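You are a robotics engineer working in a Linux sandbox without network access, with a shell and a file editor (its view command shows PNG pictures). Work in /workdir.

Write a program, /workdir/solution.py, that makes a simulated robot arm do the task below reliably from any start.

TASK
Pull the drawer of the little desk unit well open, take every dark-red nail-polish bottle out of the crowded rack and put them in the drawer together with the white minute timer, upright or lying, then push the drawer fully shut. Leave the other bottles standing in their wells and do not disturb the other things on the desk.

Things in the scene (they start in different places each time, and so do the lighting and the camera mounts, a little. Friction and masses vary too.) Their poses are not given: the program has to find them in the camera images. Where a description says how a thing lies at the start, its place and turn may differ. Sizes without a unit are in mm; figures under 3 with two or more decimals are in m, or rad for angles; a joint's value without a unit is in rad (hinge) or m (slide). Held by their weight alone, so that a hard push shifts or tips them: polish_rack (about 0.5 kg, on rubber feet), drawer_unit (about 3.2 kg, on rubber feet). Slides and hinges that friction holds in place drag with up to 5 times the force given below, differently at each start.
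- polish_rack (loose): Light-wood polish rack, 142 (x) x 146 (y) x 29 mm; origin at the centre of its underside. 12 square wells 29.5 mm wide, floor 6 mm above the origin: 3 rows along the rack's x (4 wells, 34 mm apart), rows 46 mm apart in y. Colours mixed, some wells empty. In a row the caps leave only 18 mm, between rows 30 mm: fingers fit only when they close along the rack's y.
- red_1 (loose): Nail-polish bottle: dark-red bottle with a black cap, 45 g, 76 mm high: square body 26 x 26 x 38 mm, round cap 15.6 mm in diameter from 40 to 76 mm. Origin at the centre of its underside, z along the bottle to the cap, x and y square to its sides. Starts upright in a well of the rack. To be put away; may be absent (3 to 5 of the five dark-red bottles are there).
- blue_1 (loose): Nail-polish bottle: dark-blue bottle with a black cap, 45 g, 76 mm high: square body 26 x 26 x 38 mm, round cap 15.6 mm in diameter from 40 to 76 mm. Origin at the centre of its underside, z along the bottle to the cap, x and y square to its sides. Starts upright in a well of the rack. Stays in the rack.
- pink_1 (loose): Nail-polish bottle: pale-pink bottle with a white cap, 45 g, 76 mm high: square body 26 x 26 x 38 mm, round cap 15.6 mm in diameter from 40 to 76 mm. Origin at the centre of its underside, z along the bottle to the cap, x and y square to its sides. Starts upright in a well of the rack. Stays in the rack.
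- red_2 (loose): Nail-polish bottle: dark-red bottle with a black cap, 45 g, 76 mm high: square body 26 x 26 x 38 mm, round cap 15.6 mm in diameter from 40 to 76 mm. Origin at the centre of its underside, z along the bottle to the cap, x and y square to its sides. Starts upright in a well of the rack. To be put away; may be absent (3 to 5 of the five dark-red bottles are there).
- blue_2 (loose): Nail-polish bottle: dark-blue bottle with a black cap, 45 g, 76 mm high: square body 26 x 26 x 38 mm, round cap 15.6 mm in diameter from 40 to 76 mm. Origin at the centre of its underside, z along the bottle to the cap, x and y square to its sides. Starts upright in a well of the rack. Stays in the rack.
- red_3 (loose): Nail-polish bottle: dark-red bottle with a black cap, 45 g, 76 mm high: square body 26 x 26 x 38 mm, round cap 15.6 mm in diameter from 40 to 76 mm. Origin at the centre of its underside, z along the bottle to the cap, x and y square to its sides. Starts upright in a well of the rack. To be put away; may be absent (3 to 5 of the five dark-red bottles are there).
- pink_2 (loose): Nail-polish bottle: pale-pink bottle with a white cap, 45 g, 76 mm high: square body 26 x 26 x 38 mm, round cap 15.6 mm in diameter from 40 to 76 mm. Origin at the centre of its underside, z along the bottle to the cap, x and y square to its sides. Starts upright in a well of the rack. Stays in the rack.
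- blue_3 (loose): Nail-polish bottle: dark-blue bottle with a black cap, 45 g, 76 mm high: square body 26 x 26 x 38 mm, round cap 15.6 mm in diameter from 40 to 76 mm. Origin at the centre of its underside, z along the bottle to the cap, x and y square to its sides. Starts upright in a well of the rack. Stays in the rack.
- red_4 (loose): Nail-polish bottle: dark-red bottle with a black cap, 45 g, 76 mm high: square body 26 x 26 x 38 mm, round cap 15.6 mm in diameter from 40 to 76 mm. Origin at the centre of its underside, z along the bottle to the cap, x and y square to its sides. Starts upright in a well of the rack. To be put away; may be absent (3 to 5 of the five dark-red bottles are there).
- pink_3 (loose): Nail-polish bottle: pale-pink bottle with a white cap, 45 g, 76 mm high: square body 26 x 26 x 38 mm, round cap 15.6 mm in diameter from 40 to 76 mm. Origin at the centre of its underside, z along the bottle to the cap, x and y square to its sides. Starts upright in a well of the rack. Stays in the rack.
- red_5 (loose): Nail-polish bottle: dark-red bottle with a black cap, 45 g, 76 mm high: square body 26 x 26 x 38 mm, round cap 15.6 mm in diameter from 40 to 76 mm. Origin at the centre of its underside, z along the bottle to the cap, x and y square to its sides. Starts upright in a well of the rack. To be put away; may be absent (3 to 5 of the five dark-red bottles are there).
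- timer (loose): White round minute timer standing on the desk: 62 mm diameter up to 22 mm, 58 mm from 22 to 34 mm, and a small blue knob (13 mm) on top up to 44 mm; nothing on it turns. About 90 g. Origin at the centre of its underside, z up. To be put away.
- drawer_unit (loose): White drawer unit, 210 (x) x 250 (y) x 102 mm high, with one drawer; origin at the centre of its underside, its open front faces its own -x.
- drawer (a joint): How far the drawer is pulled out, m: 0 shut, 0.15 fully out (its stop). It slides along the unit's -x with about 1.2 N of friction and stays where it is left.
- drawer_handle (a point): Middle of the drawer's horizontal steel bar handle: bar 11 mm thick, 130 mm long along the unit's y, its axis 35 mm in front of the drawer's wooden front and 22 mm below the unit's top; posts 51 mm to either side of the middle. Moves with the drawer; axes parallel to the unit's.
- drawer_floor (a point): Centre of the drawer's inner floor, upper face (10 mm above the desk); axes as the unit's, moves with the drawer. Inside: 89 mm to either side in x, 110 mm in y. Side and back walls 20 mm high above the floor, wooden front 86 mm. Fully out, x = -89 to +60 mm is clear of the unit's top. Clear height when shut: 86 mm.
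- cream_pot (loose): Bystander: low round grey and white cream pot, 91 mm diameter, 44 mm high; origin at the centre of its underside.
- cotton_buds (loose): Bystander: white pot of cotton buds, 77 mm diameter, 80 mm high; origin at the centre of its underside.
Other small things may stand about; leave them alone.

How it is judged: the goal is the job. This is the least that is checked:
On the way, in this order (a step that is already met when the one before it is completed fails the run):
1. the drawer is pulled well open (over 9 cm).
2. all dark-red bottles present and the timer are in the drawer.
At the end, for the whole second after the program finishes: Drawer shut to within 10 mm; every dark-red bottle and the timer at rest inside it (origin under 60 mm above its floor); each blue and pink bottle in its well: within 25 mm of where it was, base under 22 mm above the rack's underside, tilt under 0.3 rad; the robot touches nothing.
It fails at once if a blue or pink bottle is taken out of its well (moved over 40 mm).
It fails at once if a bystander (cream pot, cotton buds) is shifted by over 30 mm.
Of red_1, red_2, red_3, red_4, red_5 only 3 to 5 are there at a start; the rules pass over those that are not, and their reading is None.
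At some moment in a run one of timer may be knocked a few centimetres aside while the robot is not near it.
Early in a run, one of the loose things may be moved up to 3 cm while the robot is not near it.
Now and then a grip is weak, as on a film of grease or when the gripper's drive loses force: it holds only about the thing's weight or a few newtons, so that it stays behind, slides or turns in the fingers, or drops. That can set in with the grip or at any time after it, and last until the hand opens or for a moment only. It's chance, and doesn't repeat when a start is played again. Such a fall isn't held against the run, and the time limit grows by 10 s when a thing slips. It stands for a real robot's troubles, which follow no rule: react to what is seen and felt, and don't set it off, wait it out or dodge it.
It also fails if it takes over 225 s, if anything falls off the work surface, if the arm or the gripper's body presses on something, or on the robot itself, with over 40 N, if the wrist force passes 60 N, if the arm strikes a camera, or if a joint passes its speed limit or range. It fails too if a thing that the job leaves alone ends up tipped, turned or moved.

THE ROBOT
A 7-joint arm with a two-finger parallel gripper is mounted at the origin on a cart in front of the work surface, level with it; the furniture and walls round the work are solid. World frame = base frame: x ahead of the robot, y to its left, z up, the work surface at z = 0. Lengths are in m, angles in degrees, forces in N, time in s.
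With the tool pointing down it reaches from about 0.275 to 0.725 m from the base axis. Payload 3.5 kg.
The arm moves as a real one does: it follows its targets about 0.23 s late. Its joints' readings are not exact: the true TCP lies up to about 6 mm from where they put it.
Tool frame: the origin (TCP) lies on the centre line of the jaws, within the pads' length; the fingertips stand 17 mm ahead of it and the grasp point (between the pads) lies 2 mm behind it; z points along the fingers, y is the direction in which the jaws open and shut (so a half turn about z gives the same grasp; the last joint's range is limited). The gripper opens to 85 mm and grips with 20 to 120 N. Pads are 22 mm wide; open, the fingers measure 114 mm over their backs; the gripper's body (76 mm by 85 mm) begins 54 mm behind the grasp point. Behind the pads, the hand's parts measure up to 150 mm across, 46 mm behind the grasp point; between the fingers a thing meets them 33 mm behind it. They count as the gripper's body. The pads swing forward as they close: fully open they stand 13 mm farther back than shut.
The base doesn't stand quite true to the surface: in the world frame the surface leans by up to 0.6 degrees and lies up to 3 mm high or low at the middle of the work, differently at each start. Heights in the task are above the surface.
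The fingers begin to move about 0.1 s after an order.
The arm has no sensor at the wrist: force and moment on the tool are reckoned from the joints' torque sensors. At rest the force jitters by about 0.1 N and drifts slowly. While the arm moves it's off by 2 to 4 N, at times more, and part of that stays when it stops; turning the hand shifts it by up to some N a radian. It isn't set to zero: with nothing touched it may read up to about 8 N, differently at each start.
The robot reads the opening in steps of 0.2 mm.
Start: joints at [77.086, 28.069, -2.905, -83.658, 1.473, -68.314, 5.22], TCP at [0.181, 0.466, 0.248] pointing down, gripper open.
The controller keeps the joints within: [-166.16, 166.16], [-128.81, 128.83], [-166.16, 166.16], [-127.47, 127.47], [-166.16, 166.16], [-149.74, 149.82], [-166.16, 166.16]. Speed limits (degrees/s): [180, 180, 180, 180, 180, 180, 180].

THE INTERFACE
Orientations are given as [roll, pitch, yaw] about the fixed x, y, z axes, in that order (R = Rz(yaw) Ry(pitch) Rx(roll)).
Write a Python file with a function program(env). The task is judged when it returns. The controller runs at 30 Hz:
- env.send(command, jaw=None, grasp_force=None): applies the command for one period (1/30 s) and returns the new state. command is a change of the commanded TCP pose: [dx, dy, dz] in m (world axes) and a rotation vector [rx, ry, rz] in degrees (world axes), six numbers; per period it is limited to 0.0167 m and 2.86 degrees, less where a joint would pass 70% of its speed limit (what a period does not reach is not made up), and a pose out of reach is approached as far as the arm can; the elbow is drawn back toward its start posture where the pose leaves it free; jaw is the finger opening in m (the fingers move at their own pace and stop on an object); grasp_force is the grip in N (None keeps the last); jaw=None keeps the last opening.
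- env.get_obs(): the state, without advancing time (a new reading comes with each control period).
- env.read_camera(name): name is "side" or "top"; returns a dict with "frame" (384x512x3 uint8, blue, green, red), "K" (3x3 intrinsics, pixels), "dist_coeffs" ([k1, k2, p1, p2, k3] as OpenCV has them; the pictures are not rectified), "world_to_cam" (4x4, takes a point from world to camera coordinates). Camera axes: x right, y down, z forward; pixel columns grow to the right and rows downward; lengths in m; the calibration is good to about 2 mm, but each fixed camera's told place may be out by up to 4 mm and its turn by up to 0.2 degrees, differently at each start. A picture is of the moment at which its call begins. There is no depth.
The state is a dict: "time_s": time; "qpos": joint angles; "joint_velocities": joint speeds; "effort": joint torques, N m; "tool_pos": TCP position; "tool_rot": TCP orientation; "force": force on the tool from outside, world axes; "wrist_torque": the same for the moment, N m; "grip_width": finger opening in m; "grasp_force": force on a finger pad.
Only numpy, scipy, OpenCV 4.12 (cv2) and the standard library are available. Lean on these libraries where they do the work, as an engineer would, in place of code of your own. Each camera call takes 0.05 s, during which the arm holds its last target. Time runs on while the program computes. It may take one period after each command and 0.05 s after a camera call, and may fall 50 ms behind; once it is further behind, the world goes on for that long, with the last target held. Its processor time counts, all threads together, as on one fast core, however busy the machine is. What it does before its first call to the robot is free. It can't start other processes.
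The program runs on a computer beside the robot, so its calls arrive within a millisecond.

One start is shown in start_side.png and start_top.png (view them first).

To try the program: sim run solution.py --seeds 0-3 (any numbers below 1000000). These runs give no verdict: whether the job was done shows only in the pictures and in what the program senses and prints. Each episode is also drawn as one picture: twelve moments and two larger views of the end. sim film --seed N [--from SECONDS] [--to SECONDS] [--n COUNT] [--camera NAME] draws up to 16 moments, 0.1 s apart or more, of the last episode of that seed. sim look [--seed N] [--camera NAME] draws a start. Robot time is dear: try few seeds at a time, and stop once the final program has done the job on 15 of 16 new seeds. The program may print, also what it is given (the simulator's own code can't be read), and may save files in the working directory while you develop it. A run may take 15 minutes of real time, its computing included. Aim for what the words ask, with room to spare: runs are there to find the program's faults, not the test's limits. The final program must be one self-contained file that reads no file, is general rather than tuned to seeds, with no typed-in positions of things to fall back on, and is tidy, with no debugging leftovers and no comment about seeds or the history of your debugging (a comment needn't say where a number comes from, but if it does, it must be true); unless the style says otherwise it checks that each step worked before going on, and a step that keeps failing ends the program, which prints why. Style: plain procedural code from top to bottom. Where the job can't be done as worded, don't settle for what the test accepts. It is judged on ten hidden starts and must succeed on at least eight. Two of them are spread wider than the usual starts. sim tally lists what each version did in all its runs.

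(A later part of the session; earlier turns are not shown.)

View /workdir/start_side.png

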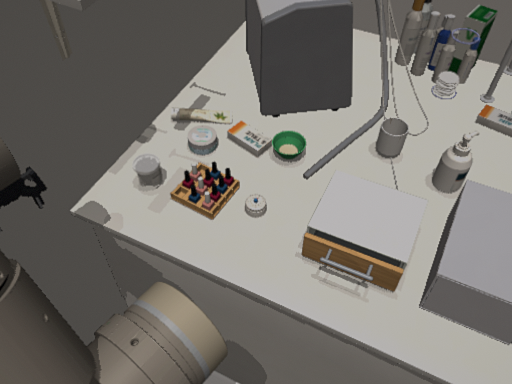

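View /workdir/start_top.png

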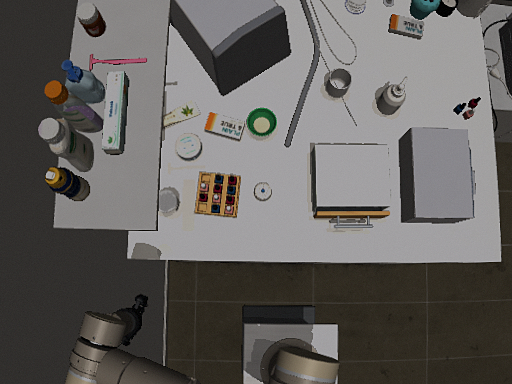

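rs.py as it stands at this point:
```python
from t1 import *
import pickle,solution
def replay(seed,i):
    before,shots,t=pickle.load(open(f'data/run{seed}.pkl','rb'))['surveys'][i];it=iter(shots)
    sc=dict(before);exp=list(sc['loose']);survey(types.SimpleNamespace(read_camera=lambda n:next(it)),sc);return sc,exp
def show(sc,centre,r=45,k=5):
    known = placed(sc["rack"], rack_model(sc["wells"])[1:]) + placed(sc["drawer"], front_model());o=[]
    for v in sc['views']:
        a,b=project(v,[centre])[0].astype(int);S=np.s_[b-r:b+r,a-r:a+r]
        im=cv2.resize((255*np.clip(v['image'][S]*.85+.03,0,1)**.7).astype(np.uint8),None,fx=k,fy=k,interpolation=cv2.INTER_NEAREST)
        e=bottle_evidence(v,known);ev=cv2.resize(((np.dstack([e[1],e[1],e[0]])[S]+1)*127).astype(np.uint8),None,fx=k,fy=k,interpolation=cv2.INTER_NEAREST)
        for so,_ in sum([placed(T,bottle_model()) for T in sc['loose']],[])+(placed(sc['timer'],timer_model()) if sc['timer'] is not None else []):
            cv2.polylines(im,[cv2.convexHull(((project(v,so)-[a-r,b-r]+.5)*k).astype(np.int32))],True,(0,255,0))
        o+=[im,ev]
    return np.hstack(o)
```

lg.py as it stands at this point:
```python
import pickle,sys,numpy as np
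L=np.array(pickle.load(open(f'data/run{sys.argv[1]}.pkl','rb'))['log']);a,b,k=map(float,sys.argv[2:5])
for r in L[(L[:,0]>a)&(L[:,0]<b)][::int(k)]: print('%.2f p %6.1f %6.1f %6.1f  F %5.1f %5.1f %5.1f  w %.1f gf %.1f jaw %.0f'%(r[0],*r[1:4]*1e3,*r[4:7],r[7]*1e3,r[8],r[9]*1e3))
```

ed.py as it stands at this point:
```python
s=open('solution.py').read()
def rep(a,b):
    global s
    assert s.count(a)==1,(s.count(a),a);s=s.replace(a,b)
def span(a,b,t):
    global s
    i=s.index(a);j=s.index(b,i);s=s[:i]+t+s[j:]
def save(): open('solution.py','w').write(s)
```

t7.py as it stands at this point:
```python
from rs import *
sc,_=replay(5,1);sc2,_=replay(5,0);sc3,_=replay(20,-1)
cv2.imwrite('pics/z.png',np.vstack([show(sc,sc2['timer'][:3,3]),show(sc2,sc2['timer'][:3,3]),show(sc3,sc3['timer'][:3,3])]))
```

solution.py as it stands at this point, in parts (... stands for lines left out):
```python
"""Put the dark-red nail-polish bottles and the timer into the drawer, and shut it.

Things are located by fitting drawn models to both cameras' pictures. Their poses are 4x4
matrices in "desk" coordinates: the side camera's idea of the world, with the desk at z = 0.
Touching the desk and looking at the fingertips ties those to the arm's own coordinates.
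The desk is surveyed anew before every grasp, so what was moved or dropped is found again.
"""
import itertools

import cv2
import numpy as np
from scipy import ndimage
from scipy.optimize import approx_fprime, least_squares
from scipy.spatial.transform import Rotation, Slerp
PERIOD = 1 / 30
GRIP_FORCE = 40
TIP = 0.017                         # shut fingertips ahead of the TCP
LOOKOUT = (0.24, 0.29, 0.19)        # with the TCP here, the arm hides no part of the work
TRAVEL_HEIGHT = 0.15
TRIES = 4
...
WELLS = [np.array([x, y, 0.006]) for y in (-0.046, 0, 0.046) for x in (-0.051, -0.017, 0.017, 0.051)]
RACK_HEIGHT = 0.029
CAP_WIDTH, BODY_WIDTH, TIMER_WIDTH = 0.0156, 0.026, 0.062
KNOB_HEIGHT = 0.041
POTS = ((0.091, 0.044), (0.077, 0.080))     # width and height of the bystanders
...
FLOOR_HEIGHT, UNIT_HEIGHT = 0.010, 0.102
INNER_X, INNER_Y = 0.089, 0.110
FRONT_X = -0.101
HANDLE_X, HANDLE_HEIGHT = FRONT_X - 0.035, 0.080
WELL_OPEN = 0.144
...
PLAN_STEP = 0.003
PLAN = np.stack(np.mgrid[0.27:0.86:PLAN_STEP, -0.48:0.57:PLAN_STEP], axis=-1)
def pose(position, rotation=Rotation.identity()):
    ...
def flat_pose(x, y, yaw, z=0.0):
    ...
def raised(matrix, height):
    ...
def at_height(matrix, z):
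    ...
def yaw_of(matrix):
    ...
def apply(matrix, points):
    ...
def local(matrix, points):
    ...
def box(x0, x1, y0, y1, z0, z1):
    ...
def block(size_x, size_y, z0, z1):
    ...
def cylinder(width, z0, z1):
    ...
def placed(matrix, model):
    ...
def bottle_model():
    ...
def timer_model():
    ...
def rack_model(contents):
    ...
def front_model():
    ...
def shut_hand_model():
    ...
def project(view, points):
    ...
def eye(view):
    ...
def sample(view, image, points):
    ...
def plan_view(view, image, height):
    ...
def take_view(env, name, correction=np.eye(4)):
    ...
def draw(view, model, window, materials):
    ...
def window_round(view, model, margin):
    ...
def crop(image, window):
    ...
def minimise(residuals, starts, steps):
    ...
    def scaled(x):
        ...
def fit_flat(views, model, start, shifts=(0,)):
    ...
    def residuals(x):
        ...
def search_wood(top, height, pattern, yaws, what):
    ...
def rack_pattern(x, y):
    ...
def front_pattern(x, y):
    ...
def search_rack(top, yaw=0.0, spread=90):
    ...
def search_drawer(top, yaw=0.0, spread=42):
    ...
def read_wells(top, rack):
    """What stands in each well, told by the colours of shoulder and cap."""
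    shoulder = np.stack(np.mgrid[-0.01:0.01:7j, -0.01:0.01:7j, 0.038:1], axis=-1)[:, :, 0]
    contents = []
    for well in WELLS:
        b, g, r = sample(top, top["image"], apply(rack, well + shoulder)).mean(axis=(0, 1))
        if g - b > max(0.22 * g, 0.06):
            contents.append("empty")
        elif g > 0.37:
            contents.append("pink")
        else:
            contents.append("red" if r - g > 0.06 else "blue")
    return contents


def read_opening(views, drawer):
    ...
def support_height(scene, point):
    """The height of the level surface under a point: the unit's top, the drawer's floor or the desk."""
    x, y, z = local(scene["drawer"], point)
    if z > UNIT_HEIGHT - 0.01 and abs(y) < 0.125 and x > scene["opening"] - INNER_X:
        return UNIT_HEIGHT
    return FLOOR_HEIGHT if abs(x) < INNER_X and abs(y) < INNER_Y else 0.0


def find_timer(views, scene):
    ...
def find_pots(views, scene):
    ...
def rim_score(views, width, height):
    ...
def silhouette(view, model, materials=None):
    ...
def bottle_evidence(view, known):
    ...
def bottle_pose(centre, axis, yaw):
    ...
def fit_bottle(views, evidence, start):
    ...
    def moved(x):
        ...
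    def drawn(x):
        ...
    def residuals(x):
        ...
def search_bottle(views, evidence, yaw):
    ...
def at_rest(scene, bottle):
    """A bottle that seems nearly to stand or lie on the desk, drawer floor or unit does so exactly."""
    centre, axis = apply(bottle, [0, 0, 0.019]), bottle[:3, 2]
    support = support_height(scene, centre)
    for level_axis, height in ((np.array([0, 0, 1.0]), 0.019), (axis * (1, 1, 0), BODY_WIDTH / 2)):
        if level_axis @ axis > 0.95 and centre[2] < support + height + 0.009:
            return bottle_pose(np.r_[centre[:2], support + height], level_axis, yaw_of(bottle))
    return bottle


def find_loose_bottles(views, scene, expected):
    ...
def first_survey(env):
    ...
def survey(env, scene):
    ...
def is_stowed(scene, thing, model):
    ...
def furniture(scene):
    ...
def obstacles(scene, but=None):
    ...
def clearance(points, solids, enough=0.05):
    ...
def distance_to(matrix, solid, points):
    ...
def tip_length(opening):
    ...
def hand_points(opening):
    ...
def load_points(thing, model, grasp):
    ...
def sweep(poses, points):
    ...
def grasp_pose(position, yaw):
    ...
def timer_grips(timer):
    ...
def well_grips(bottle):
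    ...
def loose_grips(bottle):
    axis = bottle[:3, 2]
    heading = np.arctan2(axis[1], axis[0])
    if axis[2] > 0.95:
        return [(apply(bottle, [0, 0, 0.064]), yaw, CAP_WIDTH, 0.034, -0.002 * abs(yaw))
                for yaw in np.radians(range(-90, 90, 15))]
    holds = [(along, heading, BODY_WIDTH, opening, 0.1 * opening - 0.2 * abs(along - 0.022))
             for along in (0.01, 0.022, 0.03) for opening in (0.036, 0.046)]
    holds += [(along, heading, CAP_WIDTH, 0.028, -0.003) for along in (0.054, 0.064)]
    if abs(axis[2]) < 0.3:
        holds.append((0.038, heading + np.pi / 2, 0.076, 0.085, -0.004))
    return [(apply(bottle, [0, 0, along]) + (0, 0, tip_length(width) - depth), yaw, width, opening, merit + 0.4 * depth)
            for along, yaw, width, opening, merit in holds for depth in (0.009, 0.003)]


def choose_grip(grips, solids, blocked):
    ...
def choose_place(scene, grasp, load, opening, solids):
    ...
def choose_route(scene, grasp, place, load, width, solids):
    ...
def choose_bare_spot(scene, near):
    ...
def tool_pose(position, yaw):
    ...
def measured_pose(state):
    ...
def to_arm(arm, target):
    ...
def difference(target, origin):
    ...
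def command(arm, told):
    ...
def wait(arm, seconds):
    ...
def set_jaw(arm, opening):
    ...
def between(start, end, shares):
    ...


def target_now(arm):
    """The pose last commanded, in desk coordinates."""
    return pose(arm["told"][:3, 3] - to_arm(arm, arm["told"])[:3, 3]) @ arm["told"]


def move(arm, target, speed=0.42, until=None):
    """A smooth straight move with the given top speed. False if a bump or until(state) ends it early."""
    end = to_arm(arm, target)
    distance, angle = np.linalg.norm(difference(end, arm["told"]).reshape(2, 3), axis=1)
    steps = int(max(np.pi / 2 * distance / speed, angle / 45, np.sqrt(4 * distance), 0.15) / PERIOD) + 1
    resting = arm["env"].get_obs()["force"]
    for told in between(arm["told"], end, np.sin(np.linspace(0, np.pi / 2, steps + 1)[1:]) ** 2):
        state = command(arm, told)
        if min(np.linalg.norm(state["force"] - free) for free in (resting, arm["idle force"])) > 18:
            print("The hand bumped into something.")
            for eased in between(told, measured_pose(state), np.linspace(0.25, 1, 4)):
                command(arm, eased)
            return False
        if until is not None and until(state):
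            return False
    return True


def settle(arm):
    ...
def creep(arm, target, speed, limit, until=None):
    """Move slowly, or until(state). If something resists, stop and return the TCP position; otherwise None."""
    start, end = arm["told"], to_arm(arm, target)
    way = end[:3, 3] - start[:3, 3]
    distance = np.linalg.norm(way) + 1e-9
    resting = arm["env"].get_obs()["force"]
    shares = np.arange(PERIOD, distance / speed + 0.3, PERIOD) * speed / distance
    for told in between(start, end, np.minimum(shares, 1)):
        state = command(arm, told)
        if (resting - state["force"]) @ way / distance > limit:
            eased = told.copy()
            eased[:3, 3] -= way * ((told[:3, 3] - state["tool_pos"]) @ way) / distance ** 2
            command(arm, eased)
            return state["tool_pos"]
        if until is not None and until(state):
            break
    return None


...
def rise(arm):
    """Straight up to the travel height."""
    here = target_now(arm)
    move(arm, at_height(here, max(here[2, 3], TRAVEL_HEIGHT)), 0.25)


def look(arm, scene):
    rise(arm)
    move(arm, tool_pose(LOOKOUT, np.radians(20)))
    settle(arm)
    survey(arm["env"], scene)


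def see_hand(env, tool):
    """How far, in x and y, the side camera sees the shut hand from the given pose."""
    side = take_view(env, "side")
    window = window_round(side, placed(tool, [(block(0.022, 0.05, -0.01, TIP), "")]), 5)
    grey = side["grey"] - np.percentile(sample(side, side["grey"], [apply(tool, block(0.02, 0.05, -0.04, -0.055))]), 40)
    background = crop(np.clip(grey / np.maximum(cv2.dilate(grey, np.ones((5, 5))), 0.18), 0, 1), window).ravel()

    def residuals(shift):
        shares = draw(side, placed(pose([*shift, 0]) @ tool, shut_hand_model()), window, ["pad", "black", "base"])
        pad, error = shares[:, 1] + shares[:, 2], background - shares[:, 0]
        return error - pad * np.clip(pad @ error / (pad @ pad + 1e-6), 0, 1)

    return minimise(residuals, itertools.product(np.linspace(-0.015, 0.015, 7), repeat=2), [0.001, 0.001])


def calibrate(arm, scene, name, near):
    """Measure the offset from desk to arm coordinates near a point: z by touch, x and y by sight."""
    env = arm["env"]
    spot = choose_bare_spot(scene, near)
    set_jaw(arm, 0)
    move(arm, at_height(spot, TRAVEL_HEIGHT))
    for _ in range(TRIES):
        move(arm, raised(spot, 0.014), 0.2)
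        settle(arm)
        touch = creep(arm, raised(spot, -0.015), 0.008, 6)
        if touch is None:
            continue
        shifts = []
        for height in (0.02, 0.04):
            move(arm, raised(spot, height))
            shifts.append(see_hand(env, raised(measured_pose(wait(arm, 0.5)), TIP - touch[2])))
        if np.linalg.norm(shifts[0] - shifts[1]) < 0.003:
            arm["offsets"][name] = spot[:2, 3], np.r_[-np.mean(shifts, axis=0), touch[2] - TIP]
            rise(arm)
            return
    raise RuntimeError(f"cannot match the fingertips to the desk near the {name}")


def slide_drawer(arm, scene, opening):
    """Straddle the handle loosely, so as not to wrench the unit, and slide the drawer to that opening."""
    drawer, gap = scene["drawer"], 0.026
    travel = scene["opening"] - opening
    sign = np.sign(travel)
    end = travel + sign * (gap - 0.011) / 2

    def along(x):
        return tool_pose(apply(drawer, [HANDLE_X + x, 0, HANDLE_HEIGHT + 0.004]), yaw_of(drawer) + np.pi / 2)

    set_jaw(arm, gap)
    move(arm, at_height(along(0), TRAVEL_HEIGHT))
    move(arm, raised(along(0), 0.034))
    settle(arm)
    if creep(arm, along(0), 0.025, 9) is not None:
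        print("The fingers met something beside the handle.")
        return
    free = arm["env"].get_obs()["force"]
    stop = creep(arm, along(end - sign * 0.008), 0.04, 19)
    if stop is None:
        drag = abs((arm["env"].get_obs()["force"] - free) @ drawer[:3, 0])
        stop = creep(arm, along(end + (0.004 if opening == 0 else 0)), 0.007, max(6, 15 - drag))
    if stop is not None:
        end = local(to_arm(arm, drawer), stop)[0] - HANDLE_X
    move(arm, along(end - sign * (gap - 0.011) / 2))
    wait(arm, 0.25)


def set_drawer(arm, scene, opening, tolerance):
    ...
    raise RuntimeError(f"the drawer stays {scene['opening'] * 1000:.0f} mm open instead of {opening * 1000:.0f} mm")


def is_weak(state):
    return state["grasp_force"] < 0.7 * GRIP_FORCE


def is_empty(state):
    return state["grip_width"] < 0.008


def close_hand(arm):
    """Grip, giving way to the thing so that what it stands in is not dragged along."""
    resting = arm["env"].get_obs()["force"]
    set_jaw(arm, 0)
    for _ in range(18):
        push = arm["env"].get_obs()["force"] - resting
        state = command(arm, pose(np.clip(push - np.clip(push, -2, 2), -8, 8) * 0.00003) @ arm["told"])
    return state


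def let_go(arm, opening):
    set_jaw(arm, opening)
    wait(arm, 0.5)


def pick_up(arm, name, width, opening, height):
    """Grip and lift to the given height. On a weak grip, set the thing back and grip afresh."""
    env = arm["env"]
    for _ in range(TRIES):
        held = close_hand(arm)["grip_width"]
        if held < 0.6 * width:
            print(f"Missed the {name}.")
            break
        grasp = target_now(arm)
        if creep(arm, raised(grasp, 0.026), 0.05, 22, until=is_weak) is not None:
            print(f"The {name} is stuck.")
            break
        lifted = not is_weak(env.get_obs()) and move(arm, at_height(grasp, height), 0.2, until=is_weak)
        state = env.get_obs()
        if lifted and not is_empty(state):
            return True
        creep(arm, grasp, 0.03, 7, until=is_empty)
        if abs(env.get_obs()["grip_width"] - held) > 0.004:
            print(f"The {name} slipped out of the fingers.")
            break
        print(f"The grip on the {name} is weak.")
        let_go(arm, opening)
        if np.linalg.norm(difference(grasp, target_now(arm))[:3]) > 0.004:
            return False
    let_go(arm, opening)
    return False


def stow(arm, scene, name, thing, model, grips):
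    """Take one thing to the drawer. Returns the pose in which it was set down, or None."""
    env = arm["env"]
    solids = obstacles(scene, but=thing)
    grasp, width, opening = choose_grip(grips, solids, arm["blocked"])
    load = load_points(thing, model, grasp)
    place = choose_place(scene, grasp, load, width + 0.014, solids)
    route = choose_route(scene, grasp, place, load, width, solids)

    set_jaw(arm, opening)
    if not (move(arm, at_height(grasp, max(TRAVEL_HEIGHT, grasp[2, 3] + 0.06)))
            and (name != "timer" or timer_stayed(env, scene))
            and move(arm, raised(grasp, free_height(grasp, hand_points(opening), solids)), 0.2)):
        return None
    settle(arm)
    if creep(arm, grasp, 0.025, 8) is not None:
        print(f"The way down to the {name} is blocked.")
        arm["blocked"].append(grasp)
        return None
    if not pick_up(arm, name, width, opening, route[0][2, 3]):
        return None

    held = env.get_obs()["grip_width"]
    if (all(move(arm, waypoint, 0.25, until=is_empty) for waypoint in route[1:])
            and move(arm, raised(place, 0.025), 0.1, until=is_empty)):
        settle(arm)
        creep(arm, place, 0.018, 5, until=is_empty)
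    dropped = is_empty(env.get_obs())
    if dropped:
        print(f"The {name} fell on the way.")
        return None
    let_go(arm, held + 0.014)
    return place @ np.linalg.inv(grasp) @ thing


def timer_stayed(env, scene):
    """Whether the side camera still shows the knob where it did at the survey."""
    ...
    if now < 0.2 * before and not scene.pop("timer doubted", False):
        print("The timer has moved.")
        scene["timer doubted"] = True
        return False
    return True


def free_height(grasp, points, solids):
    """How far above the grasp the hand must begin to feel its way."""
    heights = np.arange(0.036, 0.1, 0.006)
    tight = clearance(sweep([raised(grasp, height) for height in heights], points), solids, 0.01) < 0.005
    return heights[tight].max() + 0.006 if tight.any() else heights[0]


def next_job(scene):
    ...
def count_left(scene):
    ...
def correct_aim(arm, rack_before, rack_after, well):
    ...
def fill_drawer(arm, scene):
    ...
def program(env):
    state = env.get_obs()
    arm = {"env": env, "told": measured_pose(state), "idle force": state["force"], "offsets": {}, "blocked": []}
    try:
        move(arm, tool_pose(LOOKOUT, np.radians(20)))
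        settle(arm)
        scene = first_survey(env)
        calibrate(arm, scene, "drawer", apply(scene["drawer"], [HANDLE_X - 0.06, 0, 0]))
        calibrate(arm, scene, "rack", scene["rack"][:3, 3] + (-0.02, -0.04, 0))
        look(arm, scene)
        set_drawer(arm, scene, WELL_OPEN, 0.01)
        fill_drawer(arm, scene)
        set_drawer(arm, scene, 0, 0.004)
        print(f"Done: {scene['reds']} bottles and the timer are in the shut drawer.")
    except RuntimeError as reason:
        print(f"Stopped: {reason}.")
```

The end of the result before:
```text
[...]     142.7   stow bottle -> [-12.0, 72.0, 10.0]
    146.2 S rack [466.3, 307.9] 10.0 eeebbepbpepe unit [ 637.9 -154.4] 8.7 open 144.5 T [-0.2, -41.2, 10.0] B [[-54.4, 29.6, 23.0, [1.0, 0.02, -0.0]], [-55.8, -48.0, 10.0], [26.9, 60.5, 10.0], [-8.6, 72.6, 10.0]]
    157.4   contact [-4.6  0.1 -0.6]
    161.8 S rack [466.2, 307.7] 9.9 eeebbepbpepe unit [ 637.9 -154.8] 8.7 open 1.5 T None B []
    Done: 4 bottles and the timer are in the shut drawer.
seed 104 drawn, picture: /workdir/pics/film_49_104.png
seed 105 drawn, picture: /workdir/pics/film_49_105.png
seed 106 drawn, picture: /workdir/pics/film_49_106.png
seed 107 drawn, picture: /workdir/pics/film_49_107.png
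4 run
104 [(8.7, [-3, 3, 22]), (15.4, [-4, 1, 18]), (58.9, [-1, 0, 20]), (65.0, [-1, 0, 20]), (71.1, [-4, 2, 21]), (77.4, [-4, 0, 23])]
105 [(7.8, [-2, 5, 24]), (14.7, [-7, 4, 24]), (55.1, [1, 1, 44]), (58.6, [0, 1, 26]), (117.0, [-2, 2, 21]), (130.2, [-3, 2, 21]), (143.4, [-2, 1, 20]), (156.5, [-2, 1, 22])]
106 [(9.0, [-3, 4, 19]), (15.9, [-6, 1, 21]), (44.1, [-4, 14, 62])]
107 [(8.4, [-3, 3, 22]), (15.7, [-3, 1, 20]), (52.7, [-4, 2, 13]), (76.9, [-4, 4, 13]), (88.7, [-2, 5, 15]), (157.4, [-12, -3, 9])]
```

```bash
cd /workdir; export OPENBLAS_NUM_THREADS=1; cat > t9.py <<'E'
from rs import *
f0=solution.fit_bottle
def fb(v,e,s):
    r=f0(v,e,s);print('  fit',s[:3,3].round(3),s[:3,2].round(2),round(r[0],2),r[1][:3,3].round(3),r[1][:3,2].round(2));return r
solution.fit_bottle=fb
rows=[]
for a in sys.argv[1:]:
    s,i,w=a.split(':');print(a);sc,_=replay(s,int(i));sc['loose']+=sc['doubtful']
    rows.append(show(sc,sc['rack'][:3,3]+[0,0,.04] if w=='r' else apply(sc['drawer'],[-.02,float(w),.04])))
cv2.imwrite('pics/z.png',np.vstack(rows))
E
python3 t9.py 104:4:r 104:8:r 105:7:0; python3 lg.py 106 42.6 44.2 3;  python3 lg.py 105 53.4 55.4 3
```

View /workdir/pics/z.png

```text
104:4:r
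104:8:r
105:7:0
  fit [ 0.499 -0.146  0.023] [-0.26  0.97 -0.  ] 0.76 [ 0.499 -0.146  0.023] [-0.26  0.96 -0.01]
  fit [ 0.512 -0.227  0.01 ] [-0. -0.  1.] 0.68 [ 0.511 -0.227  0.021] [0.07 0.02 1.  ]
42.62 p  560.1 -150.6   77.9  F   4.8  -2.8   0.6  w 59.9 gf 44.9 jaw 0
42.73 p  557.6 -167.3   78.7  F   4.6  -3.2  -0.5  w 59.9 gf 44.9 jaw 64
42.83 p  555.3 -181.0   78.3  F   4.1  -1.8   0.8  w 63.9 gf 0.0 jaw 64
42.92 p  553.6 -191.4   77.5  F   3.7  -2.0   1.3  w 63.9 gf 0.0 jaw 64
43.02 p  552.2 -199.4   76.9  F   3.3  -2.6   0.7  w 63.9 gf 0.0 jaw 0
43.12 p  551.3 -204.5   76.7  F   2.5  -1.9   1.7  w 55.8 gf 0.0 jaw 0
43.23 p  550.9 -206.8   76.0  F   3.2  -2.0   2.7  w 40.8 gf 0.0 jaw 0
43.33 p  551.6 -207.6   71.9  F   4.1  -2.2   1.6  w 25.7 gf 0.0 jaw 0
43.42 p  552.5 -207.8   65.3  F   2.5   0.7  34.6  w 10.8 gf 22.6 jaw 0
43.52 p  554.8 -208.1   64.4  F   0.3   5.1  50.1  w 9.3 gf 40.2 jaw 0
43.62 p  554.5 -208.2   62.4  F  -2.5   6.5  45.1  w 9.3 gf 39.8 jaw 0
43.73 p  553.8 -208.1   61.2  F  -3.4   8.3  47.3  w 9.3 gf 40.0 jaw 0
43.83 p  553.9 -208.2   61.1  F  -3.2   9.6  49.8  w 9.3 gf 40.3 jaw 0
43.92 p  554.0 -208.2   61.0  F  -3.3  11.0  52.0  w 9.3 gf 40.5 jaw 0
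44.02 p  553.5 -208.2   59.8  F  -2.9  13.5  58.0  w 9.3 gf 41.2 jaw 0
44.12 p  552.2 -208.7   57.9  F  -1.2  14.5  60.0  w 9.3 gf 41.6 jaw 0
53.42 p  481.3 -180.6   81.1  F   4.2  -1.7   2.5  w 60.3 gf 43.2 jaw 0
53.52 p  483.4 -195.6   80.9  F   4.5  -0.9   1.1  w 60.3 gf 43.2 jaw 64
53.62 p  485.4 -206.9   80.9  F   5.4  -1.7   2.5  w 64.2 gf 0.0 jaw 64
53.72 p  487.0 -214.1   80.9  F   5.0  -1.7   1.8  w 64.2 gf 0.0 jaw 64
53.82 p  488.0 -218.1   80.7  F   4.7  -2.5   1.7  w 64.2 gf 0.0 jaw 0
53.92 p  488.3 -219.3   78.1  F   3.3  -2.3   2.5  w 56.1 gf 0.0 jaw 0
54.02 p  490.4 -220.4   72.2  F   4.9  -3.2   4.0  w 41.2 gf 0.4 jaw 0
54.12 p  489.0 -220.2   65.4  F   3.7  -2.4  15.2  w 26.1 gf 7.9 jaw 0
54.22 p  490.4 -221.2   65.5  F   0.3   3.0  39.1  w 11.3 gf 20.7 jaw 0
54.32 p  492.5 -222.2   65.2  F   3.8   1.3  43.1  w 0.3 gf 24.7 jaw 0
54.42 p  492.1 -222.2   64.5  F   3.8   2.0  39.0  w 0.2 gf 22.4 jaw 0
54.52 p  491.6 -222.2   63.8  F   3.4   2.6  42.8  w 0.2 gf 24.2 jaw 0
54.62 p  491.3 -222.2   63.4  F   5.2   2.2  46.3  w 0.2 gf 26.0 jaw 0
54.72 p  490.6 -222.2   62.7  F   6.2  -0.1  44.8  w 0.2 gf 25.1 jaw 0
54.82 p  489.6 -222.2   62.2  F   5.6  -0.3  45.1  w 0.2 gf 24.8 jaw 0
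54.92 p  489.4 -222.2   62.1  F   5.9  -0.1  45.9  w 0.2 gf 25.0 jaw 0
55.02 p  489.4 -222.2   62.1  F   6.0  -0.2  46.1  w 0.2 gf 25.0 jaw 0
55.12 p  489.2 -222.2   62.0  F   5.9  -1.3  46.6  w 0.2 gf 25.1 jaw 0
55.22 p  488.8 -222.1   62.3  F   6.8  -4.4  35.7  w 0.2 gf 19.8 jaw 0
55.32 p  486.5 -220.9   66.2  F   8.7  -4.2   2.6  w 0.0 gf 0.0 jaw 0
```

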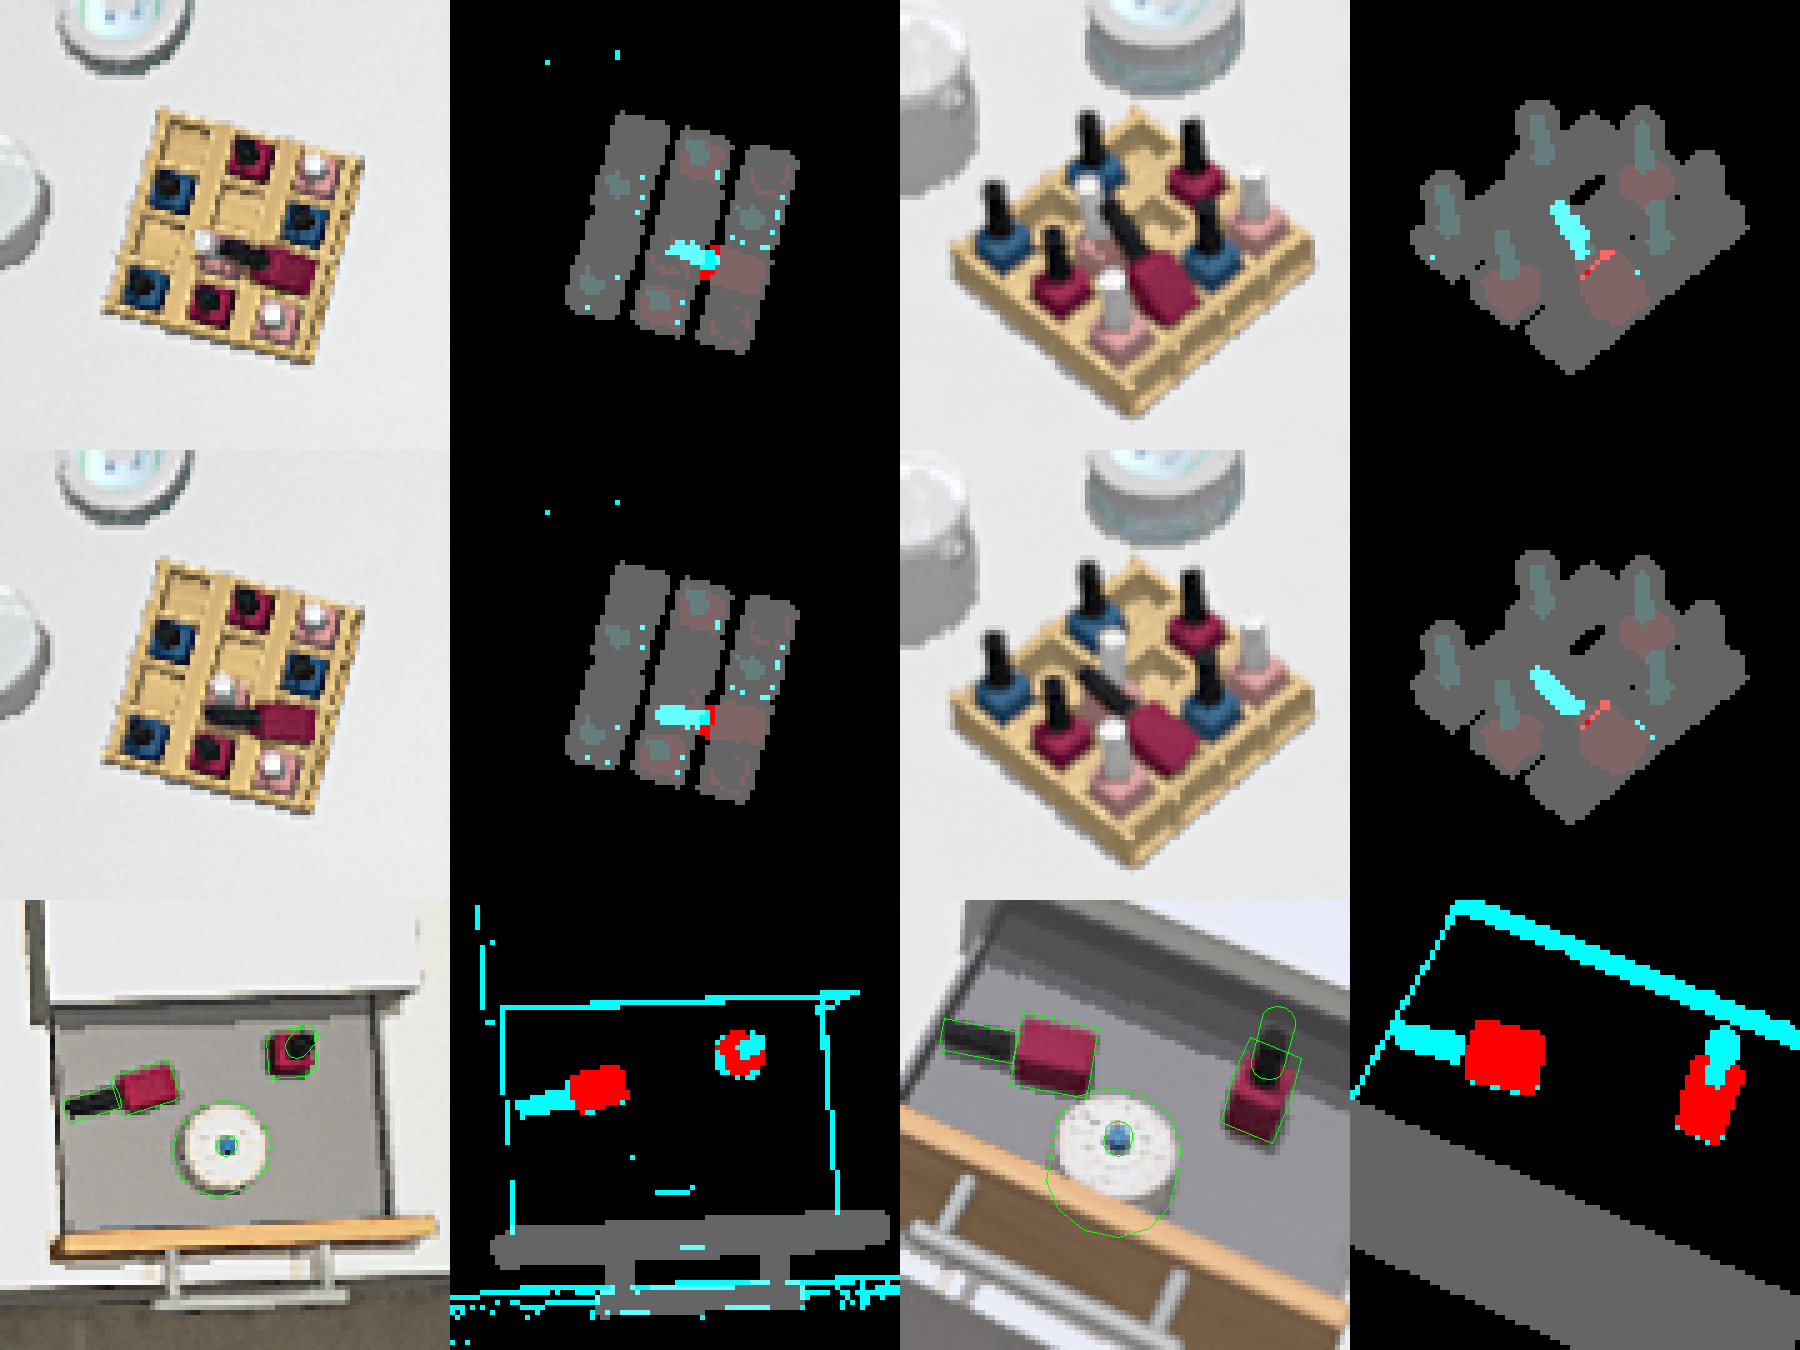

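```bash
cd /workdir; export OPENBLAS_NUM_THREADS=1; python3 - <<'E'
from ed import *
rep('''        if g - b > max(0.22 * g, 0.06):
            contents.append("empty")
        elif g > 0.37:
            contents.append("pink")
        else:
            contents.append("red" if r - g > 0.06 else "blue")
''','''        cap = np.median(sample(top, top["image"], apply(rack, well + shoulder * (0.4, 0.4, 1.8))), axis=(0, 1))
        if g - b > max(0.22 * g, 0.06):
            contents.append("empty")
        elif g > 0.37:
            contents.append("pink")
        elif r - g < 0.06:
            contents.append("blue")
        else:
            contents.append("red" if cap[2] - cap[1] < 0.6 * (r - g) else "empty")
''')
rep('''    for level_axis, height in ((np.array([0, 0, 1.0]), 0.019), (axis * (1, 1, 0), BODY_WIDTH / 2)):''','''    standing, lying = (np.array([0, 0, 1.0]), 0.019, 0.018), (axis * (1, 1, 0), BODY_WIDTH / 2, 0.009)
    for level_axis, height, slack in (standing, lying):''')
rep("support + height + 0.009","support + height + slack")
rep('''    x, y, z = local(scene["drawer"], point)
''','''    if np.all(abs(local(scene["rack"], point)[:2]) < 0.06):
        return WELLS[0][2]
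    x, y, z = local(scene["drawer"], point)
''')
rep("under a point: the unit's top,","under a point: a well's floor, the unit's top,")
rep("for along in (0.01, 0.022, 0.03) for","for along in np.arange(0.001, 0.042, 0.003) for")
rep("0.1 * opening - 0.2 * abs","0.1 * opening - 0.15 * abs")
rep("0.028, -0.003) for along in (0.054, 0.064)]","0.028, -0.001) for along in np.arange(0.051, 0.072, 0.003)]")
rep("0.085, -0.004))","0.085, -0.002))")
span("def move(arm","def creep",'''def back_off(arm, state, resting):
    """If the force has risen well above its resting value, give way to it and return True."""
    push = state["force"] - arm["idle force"]
    if np.linalg.norm(push) < np.linalg.norm(resting - arm["idle force"]) + 16:
        return False
    print("The hand bumped into something.")
    relieved = pose(0.004 * push / np.linalg.norm(push)) @ measured_pose(state)
    for told in between(arm["told"], relieved, np.linspace(0.25, 1, 4)):
        command(arm, told)
    wait(arm, 0.4)
    return True


def move(arm, target, speed=0.42, until=None):
    """A smooth straight move with the given top speed. False if a bump or until(state) ends it early."""
    end = to_arm(arm, target)
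    distance, angle = np.linalg.norm(difference(end, arm["told"]).reshape(2, 3), axis=1)
    steps = int(max(np.pi / 2 * distance / speed, angle / 45, np.sqrt(4 * distance), 0.15) / PERIOD) + 1
    resting = arm["env"].get_obs()["force"]
    for told in between(arm["told"], end, np.sin(np.linspace(0, np.pi / 2, steps + 1)[1:]) ** 2):
        state = command(arm, told)
        if back_off(arm, state, resting) or (until is not None and until(state)):
            return False
    return True


def settle(arm):
    """In free air: let the arm catch up, and make up for what it falls short. False if it does not get there."""
    resting = arm["env"].get_obs()["force"]
    for _ in range(10):
        for _ in range(13):
            state = wait(arm, PERIOD)
            if back_off(arm, state, resting):
                return False
        error = difference(arm["told"], measured_pose(state))
        arm["env"].send(error)
        if np.linalg.norm(error[:3]) < 0.003 and np.linalg.norm(error[3:]) < 1:
            return True
    return False


def hover(arm, target, height):
    """Cross over to the target at travel height, and come to rest the given height above it."""
    return (move(arm, at_height(target, max(TRAVEL_HEIGHT, target[2, 3] + height)))
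            and move(arm, raised(target, height), 0.2) and settle(arm))


''')
rep('''@ way) / distance ** 2
''','''@ way / distance + 0.001) / distance
''')
span("def look(","def see_hand",'''def step_aside(arm):
    for _ in range(TRIES):
        rise(arm)
        if move(arm, tool_pose(LOOKOUT, np.radians(20))) and settle(arm):
            return
    raise RuntimeError("the arm cannot get out of the cameras' way")


def look(arm, scene):
    step_aside(arm)
    survey(arm["env"], scene)


''')
rep('''    move(arm, at_height(here, max(here[2, 3], TRAVEL_HEIGHT)), 0.25)''','''    move(arm, at_height(here, max(here[2, 3] + 0.03, TRAVEL_HEIGHT)), 0.25)''')
rep('"""Straight up to the travel height."""','"""Straight up, at least to the travel height."""')
rep('''        move(arm, tool_pose(LOOKOUT, np.radians(20)))
        settle(arm)
''','''        step_aside(arm)
''')
span("    spot = choose_bare_spot(scene, near)",'    raise RuntimeError(f"cannot match','''    set_jaw(arm, 0)
    for attempt in range(TRIES):
        spot = choose_bare_spot(scene, near + (0.015 * attempt, 0, 0))
        touch = creep(arm, raised(spot, -0.015), 0.008, 6) if hover(arm, spot, 0.014) else None
        if touch is not None:
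            shifts = []
            for height in (0.02, 0.04):
                move(arm, raised(spot, height))
                shifts.append(see_hand(env, raised(measured_pose(wait(arm, 0.5)), TIP - touch[2])))
            if np.linalg.norm(shifts[0] - shifts[1]) < 0.003:
                arm["offsets"][name] = spot[:2, 3], np.r_[-np.mean(shifts, axis=0), touch[2] - TIP]
                rise(arm)
                return
        look(arm, scene)
''')
rep('''    move(arm, at_height(along(0), TRAVEL_HEIGHT))
    move(arm, raised(along(0), 0.034))
    settle(arm)
    if creep(arm, along(0), 0.025, 9) is not None:''','''    if not hover(arm, along(0), 0.034) or creep(arm, along(0), 0.025, 9) is not None:''')
span("    if not (move(arm, at_height(grasp","        print(f\"The way down",'''    arrived = hover(arm, grasp, free_height(grasp, hand_points(opening), solids, 0.075 if name == "timer" else 0.036))
    if arrived and name == "timer" and not timer_stayed(env, scene):
        return None
    if (not arrived or creep(arm, raised(grasp, 0.036), 0.05, 9) is not None
            or creep(arm, grasp, 0.025, 8) is not None):
''')
span("    held = env.get_obs()[\"grip_width\"]\n    if (all","    let_go(arm, held + 0.014)",'''    held = env.get_obs()["grip_width"]
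    lost = functools.partial(has_lost, held)
    if all(move(arm, waypoint, 0.25, until=lost) for waypoint in route[1:]) and not lost(wait(arm, 0.2)):
        if creep(arm, raised(place, 0.022), 0.06, 9, until=lost) is None:
            creep(arm, place, 0.02, 5, until=lost)
    if lost(env.get_obs()):
        print(f"The {name} fell on the way.")
        set_jaw(arm, held + 0.014)
        return None
''')
rep('''def is_empty(state):
    return state["grip_width"] < 0.008
''','''def has_lost(held, state):
    """Whether the fingers have closed so far from the width they held that the thing must be gone."""
    return state["grip_width"] < held - 0.007
''')
rep('''        state = env.get_obs()
        if lifted and not is_empty(state):''','''        if lifted and not has_lost(held, env.get_obs()):''')
rep("0.03, 7, until=is_empty)","0.03, 7, until=functools.partial(has_lost, held))")
rep('''abs(env.get_obs()["grip_width"] - held) > 0.004:''','''has_lost(held, env.get_obs()):''')
rep("import itertools","import functools\nimport itertools")
rep("def free_height(grasp, points, solids):","def free_height(grasp, points, solids, least):");rep("np.arange(0.036, 0.1, 0.006)","np.arange(least, 0.1, 0.006)")
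rep('''    distance = np.linalg.norm(way) + 1e-9
''','''    distance = np.linalg.norm(way)
    if distance < 0.0002:
        return None
''')
save()
E
python3 t9.py 104:4:r 104:8:r 105:7:0; python3 - <<'E'
from rs import *
for i in (4,8):
    sc,_=replay(104,i);j=next_job(sc);so=obstacles(sc,j[1]);g,w,o=choose_grip(j[3],so,[])
    print(j[0],local(j[1],g[:3,3]).round(3),w,o,clearance(sweep([raised(g,z) for z in (0,.015,.03)],hand_points(o)),so))
for s in range(24):
    sc=first_survey(env_for(s));print([sc['wells'].count(k) for k in ('red','blue','pink')],end='')
E
```

View /workdir/pics/z.png

```text
104:4:r
  fit [0.499 0.197 0.025] [0.16 0.69 0.71] 0.86 [0.502 0.2   0.024] [0.13 0.69 0.72]
104:8:r
  fit [0.493 0.191 0.036] [0.16 0.91 0.38] 0.85 [0.5   0.196 0.031] [0.05 0.9  0.43]
105:7:0
  fit [ 0.499 -0.146  0.023] [-0.26  0.97 -0.  ] 0.76 [ 0.499 -0.146  0.023] [-0.26  0.96 -0.01]
  fit [ 0.512 -0.227  0.01 ] [-0. -0.  1.] 0.68 [ 0.511 -0.227  0.021] [0.07 0.02 1.  ]
fallen bottle [-0.005  0.     0.056] 0.0156 0.028 [0.00487395 0.00580116 0.00580132]
fallen bottle [-0.006  0.     0.025] 0.026 0.046 [-0.00456115 -0.00456115 -0.00456115]
[3, 3, 3][5, 3, 3][3, 3, 3][3, 3, 3][4, 3, 3][3, 3, 3][5, 3, 3][4, 3, 3][4, 3, 3][4, 3, 3][3, 3, 3][4, 3, 3][5, 3, 3][3, 3, 3][4, 3, 3][4, 3, 3][5, 3, 3][4, 3, 3][4, 3, 3][3, 3, 3][4, 3, 3][4, 3, 3][3, 3, 3][4, 3, 3]
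```

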